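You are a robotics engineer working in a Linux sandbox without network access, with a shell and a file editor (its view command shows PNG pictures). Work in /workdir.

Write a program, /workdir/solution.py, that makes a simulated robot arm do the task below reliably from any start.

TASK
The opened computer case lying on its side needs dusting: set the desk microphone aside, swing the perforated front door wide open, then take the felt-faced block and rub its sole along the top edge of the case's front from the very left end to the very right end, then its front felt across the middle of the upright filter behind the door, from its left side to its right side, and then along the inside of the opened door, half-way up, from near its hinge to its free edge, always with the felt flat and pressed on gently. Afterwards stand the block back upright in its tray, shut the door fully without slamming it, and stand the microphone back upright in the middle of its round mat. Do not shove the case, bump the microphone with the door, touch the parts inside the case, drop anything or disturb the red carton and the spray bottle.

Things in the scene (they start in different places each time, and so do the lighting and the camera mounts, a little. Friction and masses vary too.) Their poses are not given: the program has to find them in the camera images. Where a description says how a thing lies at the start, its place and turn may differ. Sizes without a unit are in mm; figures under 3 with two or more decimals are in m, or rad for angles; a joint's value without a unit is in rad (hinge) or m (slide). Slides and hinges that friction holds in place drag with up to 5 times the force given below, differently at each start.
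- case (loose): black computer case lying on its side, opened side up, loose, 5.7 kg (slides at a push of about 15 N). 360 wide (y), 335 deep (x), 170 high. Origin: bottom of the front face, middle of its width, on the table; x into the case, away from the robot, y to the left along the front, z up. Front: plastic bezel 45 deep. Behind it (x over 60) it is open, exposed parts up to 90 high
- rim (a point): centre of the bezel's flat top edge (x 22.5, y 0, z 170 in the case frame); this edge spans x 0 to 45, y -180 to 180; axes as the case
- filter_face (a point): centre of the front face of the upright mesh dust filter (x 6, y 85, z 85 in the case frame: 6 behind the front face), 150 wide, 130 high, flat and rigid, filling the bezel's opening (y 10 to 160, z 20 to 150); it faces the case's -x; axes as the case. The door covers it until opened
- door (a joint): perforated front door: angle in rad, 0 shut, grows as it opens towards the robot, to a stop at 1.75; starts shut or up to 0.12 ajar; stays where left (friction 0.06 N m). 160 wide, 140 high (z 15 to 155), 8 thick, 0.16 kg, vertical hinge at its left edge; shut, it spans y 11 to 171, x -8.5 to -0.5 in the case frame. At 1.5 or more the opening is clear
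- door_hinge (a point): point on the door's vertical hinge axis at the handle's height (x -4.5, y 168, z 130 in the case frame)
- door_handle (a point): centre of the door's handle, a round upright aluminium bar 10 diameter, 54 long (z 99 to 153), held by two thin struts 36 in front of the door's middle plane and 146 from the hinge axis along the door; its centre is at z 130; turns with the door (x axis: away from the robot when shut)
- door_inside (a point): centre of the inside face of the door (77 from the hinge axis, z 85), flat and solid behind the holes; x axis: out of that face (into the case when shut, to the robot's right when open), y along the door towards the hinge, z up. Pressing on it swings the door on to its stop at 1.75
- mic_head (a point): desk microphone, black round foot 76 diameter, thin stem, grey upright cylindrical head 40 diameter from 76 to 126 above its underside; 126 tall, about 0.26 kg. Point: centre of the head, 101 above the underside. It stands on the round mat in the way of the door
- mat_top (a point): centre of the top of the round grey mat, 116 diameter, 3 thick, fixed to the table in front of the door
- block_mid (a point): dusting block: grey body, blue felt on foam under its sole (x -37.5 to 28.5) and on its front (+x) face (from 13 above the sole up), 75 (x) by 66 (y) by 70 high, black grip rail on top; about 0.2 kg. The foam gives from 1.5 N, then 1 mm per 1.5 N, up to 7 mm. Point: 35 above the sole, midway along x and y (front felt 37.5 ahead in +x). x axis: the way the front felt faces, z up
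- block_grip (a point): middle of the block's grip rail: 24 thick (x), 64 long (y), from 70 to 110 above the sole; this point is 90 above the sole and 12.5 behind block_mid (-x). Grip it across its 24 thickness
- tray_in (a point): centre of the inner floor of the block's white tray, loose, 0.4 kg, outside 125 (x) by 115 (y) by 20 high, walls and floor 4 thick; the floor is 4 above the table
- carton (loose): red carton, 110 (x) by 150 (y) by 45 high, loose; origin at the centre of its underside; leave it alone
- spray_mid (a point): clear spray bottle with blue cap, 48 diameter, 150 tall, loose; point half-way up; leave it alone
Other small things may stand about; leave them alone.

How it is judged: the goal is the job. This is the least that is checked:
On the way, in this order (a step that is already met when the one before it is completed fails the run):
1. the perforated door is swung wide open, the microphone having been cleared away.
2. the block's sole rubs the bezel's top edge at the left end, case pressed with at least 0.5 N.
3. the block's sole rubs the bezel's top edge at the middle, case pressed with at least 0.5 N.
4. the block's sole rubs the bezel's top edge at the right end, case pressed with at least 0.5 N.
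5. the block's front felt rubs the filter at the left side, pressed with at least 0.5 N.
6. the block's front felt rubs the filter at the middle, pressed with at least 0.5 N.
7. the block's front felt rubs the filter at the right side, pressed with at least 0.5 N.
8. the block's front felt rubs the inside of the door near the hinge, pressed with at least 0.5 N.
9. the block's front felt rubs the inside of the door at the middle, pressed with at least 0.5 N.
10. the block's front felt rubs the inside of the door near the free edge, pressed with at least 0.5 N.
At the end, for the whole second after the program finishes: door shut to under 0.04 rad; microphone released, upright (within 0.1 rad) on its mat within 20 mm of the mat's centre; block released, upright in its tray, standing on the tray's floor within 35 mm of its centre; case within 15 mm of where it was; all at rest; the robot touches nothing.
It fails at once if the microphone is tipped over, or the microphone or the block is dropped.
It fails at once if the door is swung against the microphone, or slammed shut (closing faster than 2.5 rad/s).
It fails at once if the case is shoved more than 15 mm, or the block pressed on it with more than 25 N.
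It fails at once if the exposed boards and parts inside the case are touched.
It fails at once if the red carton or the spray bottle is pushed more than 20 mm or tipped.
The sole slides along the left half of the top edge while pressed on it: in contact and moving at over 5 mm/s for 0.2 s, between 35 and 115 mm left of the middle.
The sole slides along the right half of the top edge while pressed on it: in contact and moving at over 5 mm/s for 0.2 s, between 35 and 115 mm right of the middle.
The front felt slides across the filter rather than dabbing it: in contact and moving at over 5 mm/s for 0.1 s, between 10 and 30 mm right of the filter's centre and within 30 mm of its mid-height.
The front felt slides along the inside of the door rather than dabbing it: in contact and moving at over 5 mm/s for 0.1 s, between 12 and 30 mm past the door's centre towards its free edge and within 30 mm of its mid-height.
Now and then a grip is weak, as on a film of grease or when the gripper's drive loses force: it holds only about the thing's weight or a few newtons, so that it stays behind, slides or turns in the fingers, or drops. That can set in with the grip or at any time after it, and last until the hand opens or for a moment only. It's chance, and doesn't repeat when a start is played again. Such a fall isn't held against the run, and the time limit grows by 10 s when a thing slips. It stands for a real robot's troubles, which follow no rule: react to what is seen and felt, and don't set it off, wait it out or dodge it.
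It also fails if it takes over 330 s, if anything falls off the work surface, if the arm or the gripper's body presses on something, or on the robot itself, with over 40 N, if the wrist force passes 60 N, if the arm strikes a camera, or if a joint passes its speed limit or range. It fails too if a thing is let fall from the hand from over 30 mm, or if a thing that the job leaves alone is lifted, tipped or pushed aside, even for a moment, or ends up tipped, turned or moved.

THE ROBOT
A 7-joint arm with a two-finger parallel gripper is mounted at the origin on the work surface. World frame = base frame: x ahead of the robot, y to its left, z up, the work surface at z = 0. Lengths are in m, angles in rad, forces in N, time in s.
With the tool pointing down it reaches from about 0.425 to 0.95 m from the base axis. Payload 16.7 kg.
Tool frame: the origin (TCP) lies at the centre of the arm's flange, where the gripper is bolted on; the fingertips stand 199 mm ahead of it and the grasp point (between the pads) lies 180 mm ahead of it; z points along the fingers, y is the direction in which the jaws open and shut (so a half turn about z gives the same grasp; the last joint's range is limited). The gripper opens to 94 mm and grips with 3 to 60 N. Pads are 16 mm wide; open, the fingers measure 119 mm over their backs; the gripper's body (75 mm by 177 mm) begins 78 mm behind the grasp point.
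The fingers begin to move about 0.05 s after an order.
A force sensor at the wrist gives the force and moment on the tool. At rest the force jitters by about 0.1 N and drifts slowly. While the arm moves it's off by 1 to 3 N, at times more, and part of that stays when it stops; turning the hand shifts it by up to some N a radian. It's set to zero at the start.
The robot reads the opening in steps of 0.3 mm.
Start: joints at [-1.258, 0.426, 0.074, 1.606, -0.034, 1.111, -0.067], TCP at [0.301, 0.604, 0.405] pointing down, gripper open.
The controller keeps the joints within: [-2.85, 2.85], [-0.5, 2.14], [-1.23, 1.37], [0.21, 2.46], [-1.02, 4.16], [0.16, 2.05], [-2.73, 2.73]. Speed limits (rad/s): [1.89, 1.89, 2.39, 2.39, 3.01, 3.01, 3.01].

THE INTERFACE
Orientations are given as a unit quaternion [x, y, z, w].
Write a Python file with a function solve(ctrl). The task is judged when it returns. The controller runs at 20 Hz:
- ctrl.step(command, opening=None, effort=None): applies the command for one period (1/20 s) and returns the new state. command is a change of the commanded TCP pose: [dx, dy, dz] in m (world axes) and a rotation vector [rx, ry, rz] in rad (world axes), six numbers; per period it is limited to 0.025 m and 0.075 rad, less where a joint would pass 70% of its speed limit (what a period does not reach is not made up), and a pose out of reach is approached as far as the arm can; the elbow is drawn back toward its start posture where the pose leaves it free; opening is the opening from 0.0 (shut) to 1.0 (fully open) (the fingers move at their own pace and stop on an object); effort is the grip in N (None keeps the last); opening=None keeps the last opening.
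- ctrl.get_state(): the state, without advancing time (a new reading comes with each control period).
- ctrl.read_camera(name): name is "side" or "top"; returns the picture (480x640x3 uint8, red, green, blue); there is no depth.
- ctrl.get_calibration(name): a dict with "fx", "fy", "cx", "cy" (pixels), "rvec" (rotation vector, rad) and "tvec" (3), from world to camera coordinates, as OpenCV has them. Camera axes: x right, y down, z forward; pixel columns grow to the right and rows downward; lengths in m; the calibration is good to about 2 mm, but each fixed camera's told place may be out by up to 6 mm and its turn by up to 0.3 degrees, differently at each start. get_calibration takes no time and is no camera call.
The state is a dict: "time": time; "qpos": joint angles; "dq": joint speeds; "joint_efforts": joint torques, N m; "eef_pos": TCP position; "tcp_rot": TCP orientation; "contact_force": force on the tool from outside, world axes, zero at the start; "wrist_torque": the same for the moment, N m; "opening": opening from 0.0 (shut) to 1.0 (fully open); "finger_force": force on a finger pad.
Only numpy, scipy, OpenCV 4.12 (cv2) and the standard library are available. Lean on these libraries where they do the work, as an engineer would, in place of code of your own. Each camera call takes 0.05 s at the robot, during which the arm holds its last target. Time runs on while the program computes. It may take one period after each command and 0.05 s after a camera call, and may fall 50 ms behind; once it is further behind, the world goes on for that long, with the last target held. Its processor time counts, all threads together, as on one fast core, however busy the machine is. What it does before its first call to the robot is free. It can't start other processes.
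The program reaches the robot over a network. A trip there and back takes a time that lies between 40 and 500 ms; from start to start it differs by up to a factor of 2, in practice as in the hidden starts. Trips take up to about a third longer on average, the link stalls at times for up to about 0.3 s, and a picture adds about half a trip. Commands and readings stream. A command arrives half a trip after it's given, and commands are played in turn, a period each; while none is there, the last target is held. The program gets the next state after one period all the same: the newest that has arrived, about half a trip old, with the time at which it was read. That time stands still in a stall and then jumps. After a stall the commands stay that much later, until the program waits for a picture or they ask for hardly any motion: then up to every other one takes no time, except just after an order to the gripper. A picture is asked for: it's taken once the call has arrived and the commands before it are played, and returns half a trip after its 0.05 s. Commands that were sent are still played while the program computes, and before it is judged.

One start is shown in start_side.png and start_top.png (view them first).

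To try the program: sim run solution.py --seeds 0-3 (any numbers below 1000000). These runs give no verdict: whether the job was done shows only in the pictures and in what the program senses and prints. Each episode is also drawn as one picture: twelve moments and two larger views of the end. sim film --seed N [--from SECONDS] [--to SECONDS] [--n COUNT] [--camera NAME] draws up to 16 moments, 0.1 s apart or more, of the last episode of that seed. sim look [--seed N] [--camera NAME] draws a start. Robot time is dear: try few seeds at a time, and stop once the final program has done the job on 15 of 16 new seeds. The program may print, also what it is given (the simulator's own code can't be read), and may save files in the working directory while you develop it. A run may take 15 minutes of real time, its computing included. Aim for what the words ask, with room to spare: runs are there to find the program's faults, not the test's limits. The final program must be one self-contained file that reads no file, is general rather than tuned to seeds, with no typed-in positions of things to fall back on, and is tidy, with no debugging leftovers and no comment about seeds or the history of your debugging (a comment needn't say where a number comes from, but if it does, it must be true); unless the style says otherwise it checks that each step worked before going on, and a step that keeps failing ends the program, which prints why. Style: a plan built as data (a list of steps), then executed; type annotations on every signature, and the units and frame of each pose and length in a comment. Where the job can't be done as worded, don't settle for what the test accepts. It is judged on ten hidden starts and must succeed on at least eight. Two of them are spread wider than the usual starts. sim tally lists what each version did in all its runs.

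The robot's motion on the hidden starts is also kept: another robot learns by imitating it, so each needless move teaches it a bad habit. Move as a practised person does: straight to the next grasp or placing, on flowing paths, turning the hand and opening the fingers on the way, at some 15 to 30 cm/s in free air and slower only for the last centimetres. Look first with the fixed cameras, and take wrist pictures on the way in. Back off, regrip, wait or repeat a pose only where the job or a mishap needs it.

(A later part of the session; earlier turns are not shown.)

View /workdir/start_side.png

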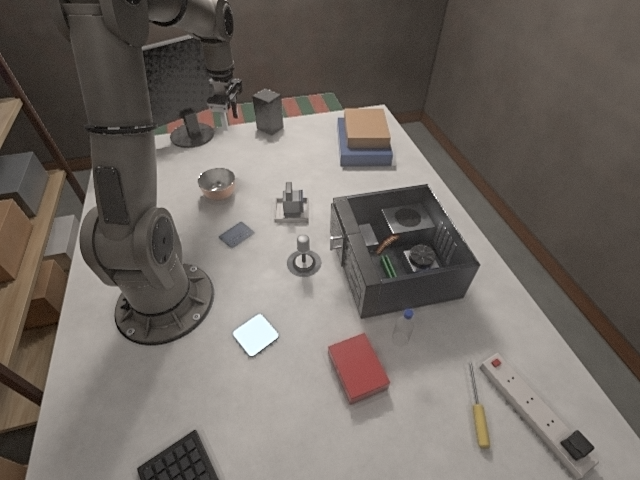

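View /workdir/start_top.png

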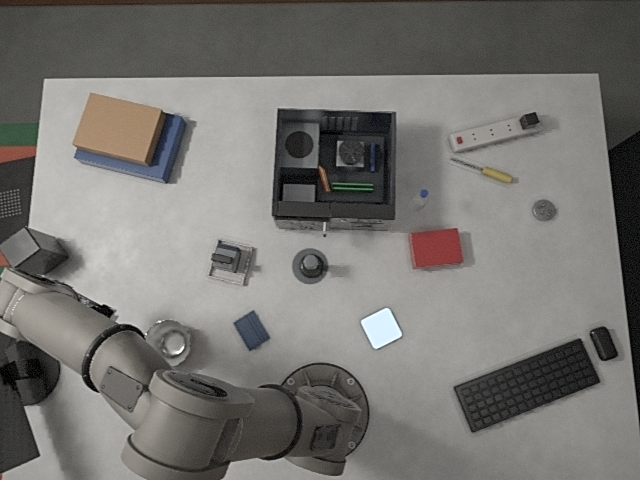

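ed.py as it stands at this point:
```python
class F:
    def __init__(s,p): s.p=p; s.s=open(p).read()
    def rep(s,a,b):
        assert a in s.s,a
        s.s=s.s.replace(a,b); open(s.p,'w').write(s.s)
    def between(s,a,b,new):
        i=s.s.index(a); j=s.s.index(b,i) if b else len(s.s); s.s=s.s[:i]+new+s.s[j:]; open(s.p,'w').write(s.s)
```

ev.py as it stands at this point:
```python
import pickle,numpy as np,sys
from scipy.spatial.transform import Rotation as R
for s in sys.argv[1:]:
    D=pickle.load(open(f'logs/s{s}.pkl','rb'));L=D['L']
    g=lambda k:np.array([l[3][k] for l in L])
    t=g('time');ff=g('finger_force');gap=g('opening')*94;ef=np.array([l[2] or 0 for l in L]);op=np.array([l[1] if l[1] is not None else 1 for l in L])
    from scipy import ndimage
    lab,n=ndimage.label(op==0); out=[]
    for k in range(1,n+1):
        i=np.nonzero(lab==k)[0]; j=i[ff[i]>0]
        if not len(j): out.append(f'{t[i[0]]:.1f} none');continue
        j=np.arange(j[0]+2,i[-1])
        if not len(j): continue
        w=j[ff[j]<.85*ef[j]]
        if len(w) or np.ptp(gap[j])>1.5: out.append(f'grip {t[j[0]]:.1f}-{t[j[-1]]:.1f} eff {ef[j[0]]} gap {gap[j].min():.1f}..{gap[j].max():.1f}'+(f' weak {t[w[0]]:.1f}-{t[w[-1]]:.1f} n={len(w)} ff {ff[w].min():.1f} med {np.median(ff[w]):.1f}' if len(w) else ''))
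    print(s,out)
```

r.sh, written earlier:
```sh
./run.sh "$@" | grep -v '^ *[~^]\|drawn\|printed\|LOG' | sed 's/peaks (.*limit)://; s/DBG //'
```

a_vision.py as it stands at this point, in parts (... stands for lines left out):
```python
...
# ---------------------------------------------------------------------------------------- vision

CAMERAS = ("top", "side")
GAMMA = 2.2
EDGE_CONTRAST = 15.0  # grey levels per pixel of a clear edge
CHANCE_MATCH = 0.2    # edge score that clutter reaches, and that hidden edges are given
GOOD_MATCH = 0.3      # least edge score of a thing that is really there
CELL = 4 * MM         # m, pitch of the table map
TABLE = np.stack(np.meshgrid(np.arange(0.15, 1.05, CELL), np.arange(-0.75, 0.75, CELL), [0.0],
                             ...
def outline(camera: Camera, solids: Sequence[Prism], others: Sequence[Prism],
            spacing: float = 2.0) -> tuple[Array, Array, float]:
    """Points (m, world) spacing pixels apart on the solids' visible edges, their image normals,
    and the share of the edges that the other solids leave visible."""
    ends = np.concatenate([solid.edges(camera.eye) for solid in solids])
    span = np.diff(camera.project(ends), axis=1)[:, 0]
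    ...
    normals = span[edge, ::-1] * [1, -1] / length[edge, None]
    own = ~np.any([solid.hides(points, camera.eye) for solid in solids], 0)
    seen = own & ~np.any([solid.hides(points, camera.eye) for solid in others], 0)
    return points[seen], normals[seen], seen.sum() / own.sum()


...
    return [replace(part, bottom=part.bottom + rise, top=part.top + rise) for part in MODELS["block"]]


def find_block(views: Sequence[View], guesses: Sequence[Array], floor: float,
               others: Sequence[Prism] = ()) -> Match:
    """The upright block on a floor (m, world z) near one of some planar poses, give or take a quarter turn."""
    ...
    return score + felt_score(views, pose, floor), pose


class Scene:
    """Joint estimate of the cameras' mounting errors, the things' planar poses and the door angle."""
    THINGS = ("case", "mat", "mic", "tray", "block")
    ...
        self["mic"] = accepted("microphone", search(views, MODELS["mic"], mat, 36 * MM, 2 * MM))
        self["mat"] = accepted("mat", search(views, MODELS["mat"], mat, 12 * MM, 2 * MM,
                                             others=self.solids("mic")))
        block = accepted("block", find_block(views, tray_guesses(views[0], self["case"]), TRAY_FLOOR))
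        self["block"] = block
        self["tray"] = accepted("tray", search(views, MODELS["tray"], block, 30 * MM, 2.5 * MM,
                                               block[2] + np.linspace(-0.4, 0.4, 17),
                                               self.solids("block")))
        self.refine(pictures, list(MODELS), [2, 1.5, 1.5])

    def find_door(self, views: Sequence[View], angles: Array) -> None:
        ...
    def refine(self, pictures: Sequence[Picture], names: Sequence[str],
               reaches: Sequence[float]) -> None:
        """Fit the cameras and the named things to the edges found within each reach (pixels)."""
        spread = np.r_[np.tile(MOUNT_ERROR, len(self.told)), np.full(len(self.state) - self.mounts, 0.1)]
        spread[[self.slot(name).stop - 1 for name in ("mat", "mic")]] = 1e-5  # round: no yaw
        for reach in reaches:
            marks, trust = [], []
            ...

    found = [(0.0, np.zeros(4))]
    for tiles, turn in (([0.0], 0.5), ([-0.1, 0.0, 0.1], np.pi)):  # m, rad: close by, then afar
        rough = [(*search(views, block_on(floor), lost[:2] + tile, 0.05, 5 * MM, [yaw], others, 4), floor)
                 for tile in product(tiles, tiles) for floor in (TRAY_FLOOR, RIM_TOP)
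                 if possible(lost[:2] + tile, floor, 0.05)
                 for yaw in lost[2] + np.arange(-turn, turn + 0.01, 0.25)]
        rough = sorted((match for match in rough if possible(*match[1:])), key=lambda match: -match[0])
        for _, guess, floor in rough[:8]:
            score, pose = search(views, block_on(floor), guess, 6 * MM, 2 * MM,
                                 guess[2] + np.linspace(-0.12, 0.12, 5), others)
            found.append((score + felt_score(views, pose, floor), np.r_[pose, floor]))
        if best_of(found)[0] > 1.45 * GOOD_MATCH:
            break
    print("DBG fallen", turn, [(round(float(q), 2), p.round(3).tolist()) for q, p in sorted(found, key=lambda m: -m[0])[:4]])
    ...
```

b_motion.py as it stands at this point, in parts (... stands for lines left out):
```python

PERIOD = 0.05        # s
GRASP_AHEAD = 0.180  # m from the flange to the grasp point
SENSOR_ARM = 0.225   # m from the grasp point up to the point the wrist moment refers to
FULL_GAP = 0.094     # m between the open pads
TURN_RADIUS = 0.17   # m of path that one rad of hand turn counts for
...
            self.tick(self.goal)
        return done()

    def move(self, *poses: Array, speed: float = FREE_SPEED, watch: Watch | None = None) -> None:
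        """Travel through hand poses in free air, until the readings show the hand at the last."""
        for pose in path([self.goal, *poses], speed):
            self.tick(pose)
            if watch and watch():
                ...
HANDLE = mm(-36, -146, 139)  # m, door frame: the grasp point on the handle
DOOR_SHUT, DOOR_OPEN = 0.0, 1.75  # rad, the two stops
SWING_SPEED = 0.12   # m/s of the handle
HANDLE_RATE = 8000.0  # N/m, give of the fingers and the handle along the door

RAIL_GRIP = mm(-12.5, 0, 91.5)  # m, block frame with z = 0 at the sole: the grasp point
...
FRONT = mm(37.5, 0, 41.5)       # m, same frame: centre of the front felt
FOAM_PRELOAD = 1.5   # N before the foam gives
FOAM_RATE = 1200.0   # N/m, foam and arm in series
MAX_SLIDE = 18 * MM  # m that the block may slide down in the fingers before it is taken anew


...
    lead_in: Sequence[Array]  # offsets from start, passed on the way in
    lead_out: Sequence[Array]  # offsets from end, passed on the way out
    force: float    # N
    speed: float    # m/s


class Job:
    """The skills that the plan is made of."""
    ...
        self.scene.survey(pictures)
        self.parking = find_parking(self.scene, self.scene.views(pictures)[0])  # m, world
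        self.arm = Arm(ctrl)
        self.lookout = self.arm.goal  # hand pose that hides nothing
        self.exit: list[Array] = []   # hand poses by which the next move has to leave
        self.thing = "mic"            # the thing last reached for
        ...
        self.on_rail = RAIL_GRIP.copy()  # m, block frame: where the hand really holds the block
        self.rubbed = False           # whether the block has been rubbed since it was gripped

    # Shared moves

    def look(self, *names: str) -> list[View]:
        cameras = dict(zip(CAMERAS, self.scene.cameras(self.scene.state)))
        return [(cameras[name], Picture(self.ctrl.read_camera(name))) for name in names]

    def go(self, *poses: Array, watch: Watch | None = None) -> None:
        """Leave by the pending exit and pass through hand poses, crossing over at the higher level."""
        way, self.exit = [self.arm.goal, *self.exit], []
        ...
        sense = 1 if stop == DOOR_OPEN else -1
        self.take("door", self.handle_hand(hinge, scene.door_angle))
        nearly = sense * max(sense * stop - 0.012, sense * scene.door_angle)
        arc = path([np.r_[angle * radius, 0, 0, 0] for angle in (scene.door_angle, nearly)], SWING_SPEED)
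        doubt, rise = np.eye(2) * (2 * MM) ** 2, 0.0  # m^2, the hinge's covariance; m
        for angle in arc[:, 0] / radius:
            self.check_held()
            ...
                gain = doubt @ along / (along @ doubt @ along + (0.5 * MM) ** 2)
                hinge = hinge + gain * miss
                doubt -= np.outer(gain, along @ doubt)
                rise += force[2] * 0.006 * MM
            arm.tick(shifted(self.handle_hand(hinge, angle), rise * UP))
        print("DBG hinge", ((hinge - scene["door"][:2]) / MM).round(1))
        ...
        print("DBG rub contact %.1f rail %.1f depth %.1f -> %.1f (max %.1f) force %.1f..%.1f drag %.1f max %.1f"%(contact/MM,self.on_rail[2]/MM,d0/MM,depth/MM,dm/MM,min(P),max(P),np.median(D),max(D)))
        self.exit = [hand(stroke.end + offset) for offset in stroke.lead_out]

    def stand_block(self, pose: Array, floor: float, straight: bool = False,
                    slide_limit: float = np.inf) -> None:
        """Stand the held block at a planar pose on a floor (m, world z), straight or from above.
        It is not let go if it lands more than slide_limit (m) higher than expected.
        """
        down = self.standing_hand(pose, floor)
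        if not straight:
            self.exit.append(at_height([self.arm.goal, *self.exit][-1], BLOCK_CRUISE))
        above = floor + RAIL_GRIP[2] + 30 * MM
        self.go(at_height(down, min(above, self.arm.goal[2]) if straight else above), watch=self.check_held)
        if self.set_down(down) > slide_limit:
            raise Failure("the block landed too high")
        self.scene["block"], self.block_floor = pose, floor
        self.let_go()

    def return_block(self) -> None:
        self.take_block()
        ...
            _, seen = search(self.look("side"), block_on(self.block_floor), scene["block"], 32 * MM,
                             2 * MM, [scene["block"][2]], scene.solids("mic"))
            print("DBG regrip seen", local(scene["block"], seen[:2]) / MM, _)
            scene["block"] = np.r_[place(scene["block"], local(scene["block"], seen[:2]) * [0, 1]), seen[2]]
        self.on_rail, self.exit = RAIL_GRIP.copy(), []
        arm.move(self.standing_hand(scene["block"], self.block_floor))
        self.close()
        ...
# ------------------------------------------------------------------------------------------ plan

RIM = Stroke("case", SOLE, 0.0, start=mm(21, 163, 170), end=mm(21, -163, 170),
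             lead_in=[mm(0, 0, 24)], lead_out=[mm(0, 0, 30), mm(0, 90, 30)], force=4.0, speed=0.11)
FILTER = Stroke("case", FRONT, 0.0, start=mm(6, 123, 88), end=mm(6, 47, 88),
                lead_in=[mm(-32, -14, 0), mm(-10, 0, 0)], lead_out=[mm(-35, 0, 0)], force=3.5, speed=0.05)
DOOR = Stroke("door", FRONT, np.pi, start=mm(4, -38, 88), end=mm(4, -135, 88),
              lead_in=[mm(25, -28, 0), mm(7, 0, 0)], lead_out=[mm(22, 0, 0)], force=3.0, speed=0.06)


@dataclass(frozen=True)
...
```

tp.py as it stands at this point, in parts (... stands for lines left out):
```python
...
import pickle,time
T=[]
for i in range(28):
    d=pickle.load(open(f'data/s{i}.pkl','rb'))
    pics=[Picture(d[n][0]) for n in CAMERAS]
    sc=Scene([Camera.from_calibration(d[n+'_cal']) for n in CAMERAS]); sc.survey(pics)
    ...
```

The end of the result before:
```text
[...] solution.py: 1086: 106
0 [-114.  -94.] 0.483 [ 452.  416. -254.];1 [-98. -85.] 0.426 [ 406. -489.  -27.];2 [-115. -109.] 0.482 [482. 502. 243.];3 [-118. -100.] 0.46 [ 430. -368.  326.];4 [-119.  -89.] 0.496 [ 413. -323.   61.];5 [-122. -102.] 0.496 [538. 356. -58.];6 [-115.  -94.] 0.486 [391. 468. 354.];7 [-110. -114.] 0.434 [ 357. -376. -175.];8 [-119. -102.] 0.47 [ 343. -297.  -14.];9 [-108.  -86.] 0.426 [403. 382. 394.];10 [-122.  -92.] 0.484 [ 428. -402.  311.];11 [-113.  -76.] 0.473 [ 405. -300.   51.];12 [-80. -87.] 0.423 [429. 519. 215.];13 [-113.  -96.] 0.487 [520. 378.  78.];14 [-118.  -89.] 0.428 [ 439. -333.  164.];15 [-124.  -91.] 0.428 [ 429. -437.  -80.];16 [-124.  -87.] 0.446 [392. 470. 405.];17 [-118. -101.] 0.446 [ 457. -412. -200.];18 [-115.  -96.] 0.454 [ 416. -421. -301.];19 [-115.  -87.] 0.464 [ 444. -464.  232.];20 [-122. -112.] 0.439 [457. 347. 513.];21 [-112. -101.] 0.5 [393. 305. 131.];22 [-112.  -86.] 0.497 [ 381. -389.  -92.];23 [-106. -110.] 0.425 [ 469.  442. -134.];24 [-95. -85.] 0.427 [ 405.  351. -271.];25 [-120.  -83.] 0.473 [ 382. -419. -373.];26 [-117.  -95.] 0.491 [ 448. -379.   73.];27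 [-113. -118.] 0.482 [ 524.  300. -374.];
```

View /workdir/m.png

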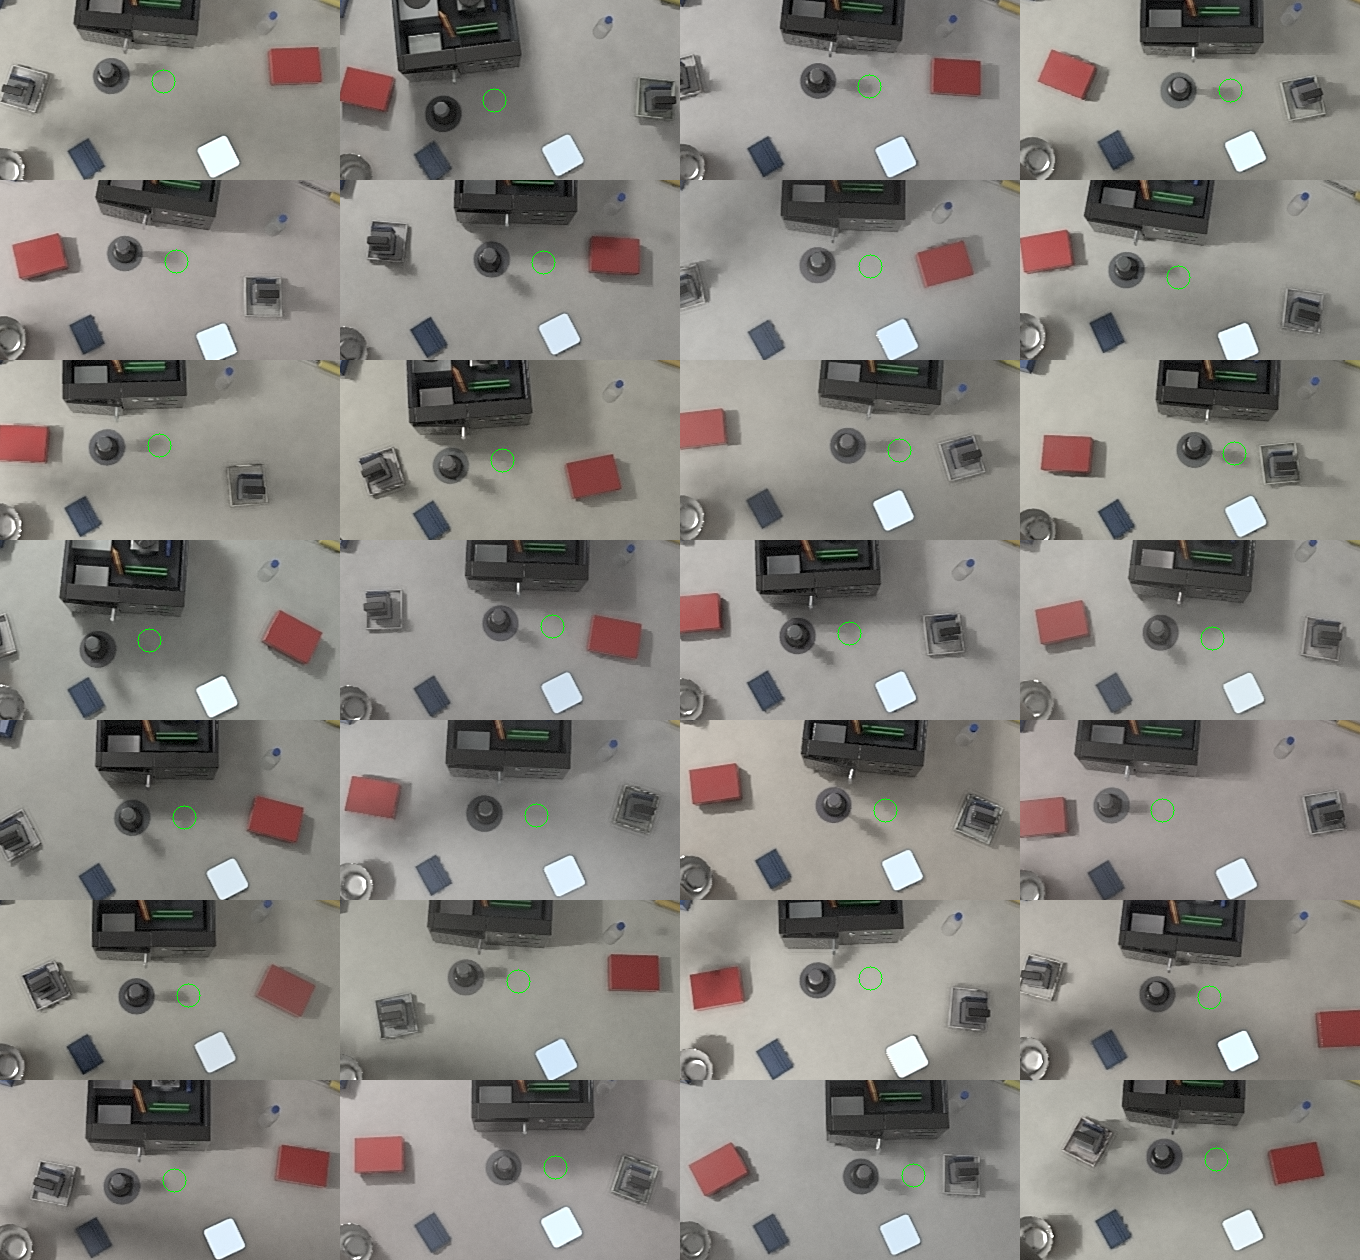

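```bash
cd /workdir; python3 - <<'E'
from ed import F
v=F('a_vision.py')
v.rep("and the share of the edges that the other solids leave visible.","and the share of the edges that the other solids and the picture's border leave visible.")
v.rep("    return points[seen], normals[seen], seen.sum()","    seen &= (abs(camera.project(points) - IMAGE_SIZE / 2) < IMAGE_SIZE / 2 - 3).all(1)\n    return points[seen], normals[seen], seen.sum()")
v.rep("GAMMA = 2.2\n","IMAGE_SIZE = np.array([640, 480])  # pixels\nGAMMA = 2.2\n")
v.between("def find_block(","class Scene",'''def find_block(views: Sequence[View], trays: Sequence[Array], others: Sequence[Prism]) -> Match:
    """The block in one of some likely trays (planar poses), facing any of that tray's sides."""
    matches = [search(views, MODELS["block"], tray, 24 * MM, 4 * MM,
                      tray[2] + side * QUARTER + np.linspace(-0.24, 0.24, 5), others, spacing=4)
               for tray in trays for side in range(4)]
    _, pose = best_of((score + felt_score(views, pose, TRAY_FLOOR), pose) for score, pose in matches)
    score, pose = search(views, MODELS["block"], pose, 6 * MM, MM,
                         wrap(pose[2]) + np.linspace(-0.12, 0.12, 9), others)
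    return score + felt_score(views, pose, TRAY_FLOOR), pose


''')
v.rep('''        block = accepted("block", find_block(views, tray_guesses(views[0], self["case"]), TRAY_FLOOR))
''','''        trays = tray_guesses(views[0], self["case"])
        block = accepted("block", find_block(views, trays, self.solids("case")))
''')
v.rep('self.solids("block")))\n','self.solids("block", "case")))\n')
v.rep('''        spread = np.r_[np.tile(MOUNT_ERROR, len(self.told)), np.full(len(self.state) - self.mounts, 0.1)]
''','''        spread = np.full(len(self.state), 0.1)  # m and rad
        spread[:self.mounts] = np.tile(MOUNT_ERROR, len(self.told))
''')
v.rep('''        rough = [(*search(views, block_on(floor), lost[:2] + tile, 0.05, 5 * MM, [yaw], others, 4), floor)
                 for tile in product(tiles, tiles) for floor in (TRAY_FLOOR, RIM_TOP)
                 if possible(lost[:2] + tile, floor, 0.05)
''','''        rough = [(*search(views, block_on(floor), spot, 0.05, 5 * MM, [yaw], others, 4), floor)
                 for spot in lost[:2] + list(product(tiles, tiles))
                 for floor in (TRAY_FLOOR, RIM_TOP) if possible(spot, floor, 0.05)
''')
v.rep("GOOD_MATCH = 0.3 ","GOOD_MATCH = 0.28")
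v.rep("1.45 * GOOD_MATCH","SURE_MATCH");v.rep("CELL = 4","SURE_MATCH = 0.44     # score at which there is no need to look farther\nCELL = 4")
m=F('b_motion.py')
m.rep("speed: float = FREE_SPEED, watch: Watch | None = None) -> None:\n        \"\"\"Travel","watch: Watch | None = None) -> None:\n        \"\"\"Travel");m.rep("path([self.goal, *poses], speed)","path([self.goal, *poses], FREE_SPEED)")
m.rep("# m from the grasp point up to the point the wrist moment refers to","# m, rough lever about the wrist sensor of a force at the grasp point")
m.rep("HANDLE_RATE = 8000.0  # N/m, give of the fingers and the handle along the door","HANDLE_RATE = 8000.0  # N/m, assumed stiffness of the fingers and the handle along the door\nHANDLE_YIELD = 6e-6  # m per N and period by which the hand gives way to an upward force")
m.rep("force[2] * 0.006 * MM","force[2] * HANDLE_YIELD")
m.rep('''        arc = path([np.r_[angle * radius, 0, 0, 0] for angle in (scene.door_angle, nearly)], SWING_SPEED)
''','''        arc = path([np.r_[end * radius, 0, 0, 0] for end in (scene.door_angle, nearly)], SWING_SPEED)
''')
m.rep("MAX_SLIDE =","FOAM_SETTLING = 0.6  # s, time constant of the force control\nMAX_SLIDE =")
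m.rep("    speed: float    # m/s\n","    speed: float    # m/s\n    framed: bool = False  # whether the surface lies sunk in a frame\n")
m.rep('''lead_out=[mm(-35, 0, 0)], force=3.5, speed=0.05)''','''lead_out=[mm(-35, 0, 0)],
                force=3.5, speed=0.05, framed=True)''')
m.rep("lead_in=[mm(0, 0, 24)], lead_out=[mm(0, 0, 30), mm(0, 90, 30)], force","lead_in=[mm(0, 0, 24)], lead_out=[mm(0, 0, 30), mm(0, 90, 30)],\n             force")
m.rep("lead_out=[mm(22, 0, 0)], force","lead_out=[mm(22, 0, 0)],\n              force")
m.between("    def rub(","    def stand_block",'''    def felt_hand(self, stroke: Stroke, point: Array) -> Array:
        """Hand pose that puts a stroke's felt at a point (m, carrier's frame)."""
        frame = self.scene[stroke.carrier]
        return self.block_hand(stroke.felt, place(frame, point), frame[2] + stroke.facing)

    def pressing_way(self, stroke: Stroke) -> Array:
        """Unit vector (world) from a stroke's felt into its surface."""
        return -UP if stroke.felt is SOLE else heading(self.scene[stroke.carrier][2] + stroke.facing)

    def resistance(self, stroke: Stroke, direction: Array, readings: int = 3) -> float:
        """Force (N) on a stroke's felt against a direction (world)."""
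        return -self.arm.force(self.on_rail[2] - stroke.felt[2], readings) @ direction

    def land(self, stroke: Stroke) -> None:
        """Bring the felt into touch at the stroke's start, and learn how the block sits in the hand."""
        arm, into, lead_in = self.arm, self.pressing_way(stroke), stroke.lead_in
        least = 2.0 if stroke.felt is SOLE else 1.2  # N, clear of the noise
        for _ in range(3):
            way = [self.felt_hand(stroke, stroke.start + offset) for offset in lead_in]
            self.go(*way, watch=self.check_firm)
            arm.tare()
            contact = arm.touch(self.felt_hand(stroke, stroke.start), into, 10 * MM, GRIPS["block"].lead,
                                lambda: self.resistance(stroke, into, 2) > least, self.check_firm)
            if contact is None:
                raise Failure("the felt met nothing")
            if stroke.felt is SOLE:
                self.on_rail[2] += max(0.0, -contact)
                if self.on_rail[2] > RAIL_GRIP[2] + MAX_SLIDE:
                    raise Failure("the block has slid far down in the fingers")
                return
            if contact > (-3.5 if stroke.framed else -8) * MM:
                return
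            if not stroke.framed:
                break
            # The felt is on the frame: the block sits farther left in the hand than thought.
            self.exit, lead_in = way[-1:], lead_in[-1:]
            self.on_rail[1] -= 5 * MM
        raise Failure("the felt met something too early")

    def rub(self, stroke: Stroke) -> None:
        """Draw a felt from the stroke's start to its end, pressing with a steady force."""
        self.take_block()
        self.land(stroke)
        arm, into = self.arm, self.pressing_way(stroke)
        start, end = self.felt_hand(stroke, stroke.start), self.felt_hand(stroke, stroke.end)
        along = (end - start)[:3] / np.linalg.norm(end - start)
        missing = stroke.force - max(self.resistance(stroke, into, 2), FOAM_PRELOAD)
        depth = landing = (arm.pose - start)[:3] @ into + missing / FOAM_RATE  # m into the surface
        self.rubbed, light = True, 0
        P=[];D=[];d0=dm=depth
        for pose in path([start, end], stroke.speed):
            arm.tick(shifted(pose, depth * into))
            self.check_held()
            if not arm.fresh:
                continue
            pressure = self.resistance(stroke, into)
            depth += (stroke.force - pressure) / FOAM_RATE * PERIOD / FOAM_SETTLING
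            P.append(pressure);dm=max(dm,depth);D.append(self.resistance(stroke,along))
            light = light + 1 if pressure < 1.0 else 0
            if arm.weak or (stroke.felt is SOLE and depth > landing + 1.8 * MM):
                raise Failure("the block has slipped in the fingers")
            if light > 3:
                raise Failure("the felt lost the surface")
            if self.resistance(stroke, along) > stroke.force + 1:
                stuck = arm.pose
                arm.back_to(shifted(stuck, -2 * MM * along))
                if (end - stuck)[:3] @ along > 8 * MM:
                    raise Failure("the block caught on something")
                break  # it has run up against the far side of the frame
        print("DBG rub rail %.1f %.1f depth %.1f -> %.1f (max %.1f) force %.1f..%.1f drag %.1f max %.1f"%(*self.on_rail[1:]/MM,d0/MM,depth/MM,dm/MM,min(P),max(P),np.median(D),max(D)))
        self.exit = [self.felt_hand(stroke, stroke.end + offset) for offset in stroke.lead_out]

''')
m.rep('''        if not straight:
            self.exit.append(at_height([self.arm.goal, *self.exit][-1], BLOCK_CRUISE))
        above = floor + RAIL_GRIP[2] + 30 * MM
        self.go(at_height(down, min(above, self.arm.goal[2]) if straight else above), watch=self.check_held)
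''','''        above = floor + RAIL_GRIP[2] + 30 * MM
        if straight:
            above = min(above, self.arm.goal[2])
        else:
            self.exit.append(at_height([self.arm.goal, *self.exit][-1], BLOCK_CRUISE))
        self.go(at_height(down, above), watch=self.check_held)
''')
m.rep('''            scene["block"] = np.r_[place(scene["block"], local(scene["block"], seen[:2]) * [0, 1]), seen[2]]
''','''            sideways = local(scene["block"], seen[:2]) * [0, 1]
            scene["block"] = np.r_[place(scene["block"], sideways), seen[2]]
''')
m.between('''        self.lookout = self.arm.goal''','''    # Shared moves''','''        self.lookout = self.arm.goal     # hand pose that hides nothing from the cameras
        self.exit: list[Array] = []      # hand poses by which the next move has to leave
        self.thing = "mic"               # the thing last reached for
        self.last_hold = self.lookout    # hand pose at which it was last held, or meant to be
        self.held = False                # whether the fingers have been closed on it
        self.block_floor = TRAY_FLOOR    # m, world z of what the block stands on
        self.on_rail = RAIL_GRIP.copy()  # m, block frame: where the hand really holds the block
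        self.rubbed = False              # whether the block has been rubbed since it was gripped

''')
E
cat > tm.py <<'E'
import a_vision as A,pickle,numpy as np,collections
S=collections.defaultdict(list);acc=A.accepted
def f(n,m): S[n].append(m[0]); return acc(n,m)
A.accepted=f
for i in range(28):
  for g in (1,.6):
    d=pickle.load(open(f'data/s{i}.pkl','rb'))
    sc=A.Scene([A.Camera.from_calibration(d[n+'_cal']) for n in A.CAMERAS]); sc.survey([A.Picture(d[n][0]*g) for n in A.CAMERAS])
    if g==1: s0=sc.state.copy()
    elif abs(sc.state-s0)[[12,13,15,16,18,19,24,25]].max()>.002 or abs(sc.state-s0)[[26,27]].max()>.06: print(i,((sc.state-s0)[12:]*1e3).round())
print({k:(round(min(v[::2]),2),round(min(v[1::2]),2)) for k,v in S.items()})
E
OMP_NUM_THREADS=1 python3 tm.py
cat > ver.py <<'E'

# test harness: afterwards step aside and survey again
_jobs=[];_co2=carry_out;_sv=solve
def carry_out(job,step): _jobs.append(job); _co2(job,step)
def solve(ctrl):
    _sv(ctrl); j=_jobs[0]; j.go(j.lookout)
    S=[]
    for ims in ([i[2] for i in ctrl.I[:2]],[ctrl.read_camera(n) for n in CAMERAS]):
        s=Scene(j.scene.told); s.survey([Picture(i) for i in ims]); S.append(s)
    a,b=S
    print('END case shift',((b['case']-a['case'])*1e3).round(1),'door %.3f'%b.door_angle,'mic',((b['mic']-b['mat'])[:2]*1e3).round(1),'block',(local(b['tray'],b['block'][:2])*1e3).round(1))
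E
bash r.sh 14-19 a_vision.py b_motion.py ver.py; python3 ev.py 14 15 16 17 18 19
```

```text
{'case': (np.float64(0.5), np.float64(0.38)), 'door': (np.float64(0.43), np.float64(0.34)), 'microphone': (np.float64(0.45), np.float64(0.33)), 'mat': (np.float64(0.75), np.float64(0.59)), 'block': (np.float64(0.57), np.float64(0.44)), 'tray': (np.float64(0.48), np.float64(0.35))}
seed 14: ran (63.28 s, 3.35 s of it while the program computed)
   {'wrist_N': 15.97, 'joint_speed': 0.41}
    7.6 mic slide 0.1
    12.8 hinge [ 0.5 -1.4]
    13.3 stop drag 1.7 contact 0.6
    26.2 rub rail 0.0 91.5 depth 1.5 -> 1.2 (max 1.5) force 2.8..5.1 drag 1.1 max 1.2
    31.2 rub rail 0.0 91.5 depth 1.2 -> 0.5 (max 1.2) force 3.2..4.2 drag 0.8 max 0.9
    35.5 rub rail 0.0 91.5 depth 1.3 -> 1.5 (max 1.5) force 2.7..4.0 drag 0.5 max 0.7
    48.8 hinge [0.1 0.3]
    49.4 stop drag 1.3 contact -0.2
    55.0 mic slide 0.1
    56.6 mic seen [1. 0.]
    56.6 Done.
    61.9 END case shift [-0.1  1.3 -5.4] door 0.003 mic [-0.3  0.9] block [0.  0.6]
seed 15: ran (70.83 s, 3.3 s of it while the program computed)
   {'wrist_N': 14.96, 'joint_speed': 0.41}
    8.4 mic slide 1.1
    14.2 hinge [-0.4 -0.8]
    14.9 stop drag 1.8 contact 0.5
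    28.4 rub rail 0.0 91.5 depth 0.7 -> 1.0 (max 1.1) force 2.1..5.6 drag 1.1 max 1.5
    33.6 rub rail 0.0 91.5 depth 1.3 -> 0.8 (max 1.3) force 3.5..3.9 drag 0.4 max 0.5
    38.1 rub rail 0.0 91.5 depth 1.5 -> 1.4 (max 1.5) force 2.8..4.2 drag 0.2 max 0.4
    51.9 hinge [0.5 0.7]
    52.7 stop drag 1.1 contact 0.2
    56.5 stand the microphone on its mat: the mic slipped out of the fingers
    58.5 look mic [ 0.419 -0.089  0.   ]
    62.7 mic slide 0.2
    64.3 mic seen [1. 0.]
    64.3 Done.
    69.5 END case shift [ 0.1  1.2 -4.9] door 0.004 mic [-0.2  0.6] block [-1.2  1.2]
seed 16: ran (59.53 s, 3.12 s of it while the program computed)
   {'wrist_N': 14.69, 'joint_speed': 0.41}
    7.4 mic slide 0.1
    12.6 hinge [-0.4 -0.8]
    13.1 stop drag 1.7 contact 0.9
    23.6 rub rail 0.0 91.5 depth 1.8 -> 0.8 (max 1.8) force 3.0..5.2 drag 1.5 max 2.2
    28.6 rub rail 0.0 91.5 depth 1.3 -> 0.8 (max 1.3) force 3.4..4.0 drag 0.5 max 1.0
    32.8 rub rail 0.0 91.5 depth 1.5 -> 1.3 (max 1.5) force 2.6..3.8 drag 0.2 max 0.9
    43.7 hinge [0.5 0.7]
    44.5 stop drag 0.4 contact 0.1
    51.0 mic slide 0.0
    53.1 mic seen [ 0. -1.]
    53.1 Done.
    58.2 END case shift [-0.1  0.8 -4.5] door 0.004 mic [0.9 0.8] block [-0.5 -0.1]
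seed 17: ran (69.4 s, 3.32 s of it while the program computed)
   {'wrist_N': 14.78, 'joint_speed': 0.41}
    8.2 mic slide 0.1
    13.8 hinge [ 0.4 -0.8]
    14.4 stop drag 1.3 contact 0.6
    28.0 rub rail 0.0 91.5 depth 0.8 -> 0.7 (max 1.1) force 2.7..5.6 drag 1.0 max 1.2
    33.4 rub rail 0.0 91.5 depth 1.1 -> 0.8 (max 1.1) force 3.5..4.2 drag 0.7 max 0.7
    38.2 rub rail 0.0 91.5 depth 1.4 -> 1.3 (max 1.4) force 2.6..4.3 drag 0.7 max 0.9
    52.7 hinge [0.1 0.5]
    53.7 stop drag 0.4 contact 0.1
    60.4 mic slide 0.0
    62.6 mic seen [0. 0.]
    62.6 Done.
    68.1 END case shift [ 0.1  0.9 -3.5] door -0.004 mic [-0.1 -0.8] block [-0.4 -0.2]
seed 18: ran (65.58 s, 3.21 s of it while the program computed)
   {'wrist_N': 26.12, 'joint_speed': 0.41}
    9.2 mic slide -0.0
    14.9 hinge [ 0.4 -1.1]
    15.9 stop drag 1.6 contact 1.0
    28.6 rub rail 0.0 91.5 depth 1.6 -> 1.4 (max 1.6) force 3.1..5.1 drag 1.2 max 1.7
    33.7 rub rail 0.0 91.5 depth 2.0 -> 1.7 (max 2.0) force 3.4..3.8 drag 0.8 max 1.1
    38.0 rub rail 0.0 91.5 depth 1.4 -> 1.1 (max 1.4) force 2.6..4.2 drag 0.8 max 1.0
    51.1 hinge [0.5 0.5]
    51.7 stop drag 1.2 contact 0.2
    57.2 mic slide 12.1
    58.8 mic seen [0. 2.]
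    58.8 Done.
    64.2 END case shift [ 0.2  1.1 -3.9] door -0.000 mic [-1.6  1.6] block [-1.6 -0.5]
seed 19: ran (70.38 s, 3.11 s of it while the program computed)
   {'wrist_N': 10.53, 'joint_speed': 0.41}
    8.3 mic slide 0.1
    14.0 hinge [ 1.4 -1.1]
    15.0 stop drag 1.9 contact 1.8
    30.2 rub rail 0.0 91.5 depth 0.8 -> 1.0 (max 1.1) force 2.6..5.1 drag 0.8 max 0.9
    35.4 rub rail 0.0 91.5 depth 1.8 -> 1.1 (max 1.8) force 3.2..4.2 drag 0.7 max 0.7
    40.0 rub rail 0.0 91.5 depth 1.7 -> 1.7 (max 1.7) force 2.6..4.1 drag 0.4 max 0.5
    55.3 hinge [0.6 0.4]
    56.3 stop drag 1.6 contact 0.0
    62.5 mic slide 0.0
    64.3 mic seen [1. 1.]
    64.3 Done.
    69.0 END case shift [-0.1  0.9 -5. ] door -0.000 mic [ 0.8 -0.1] block [-0.6 -4.6]
6 run
14 []
15 ['grip 55.8-56.6 eff 12.0 gap 13.7..39.9 weak 55.9-56.6 n=15 ff 0.0 med 5.2']
16 []
17 []
18 []
19 []
```

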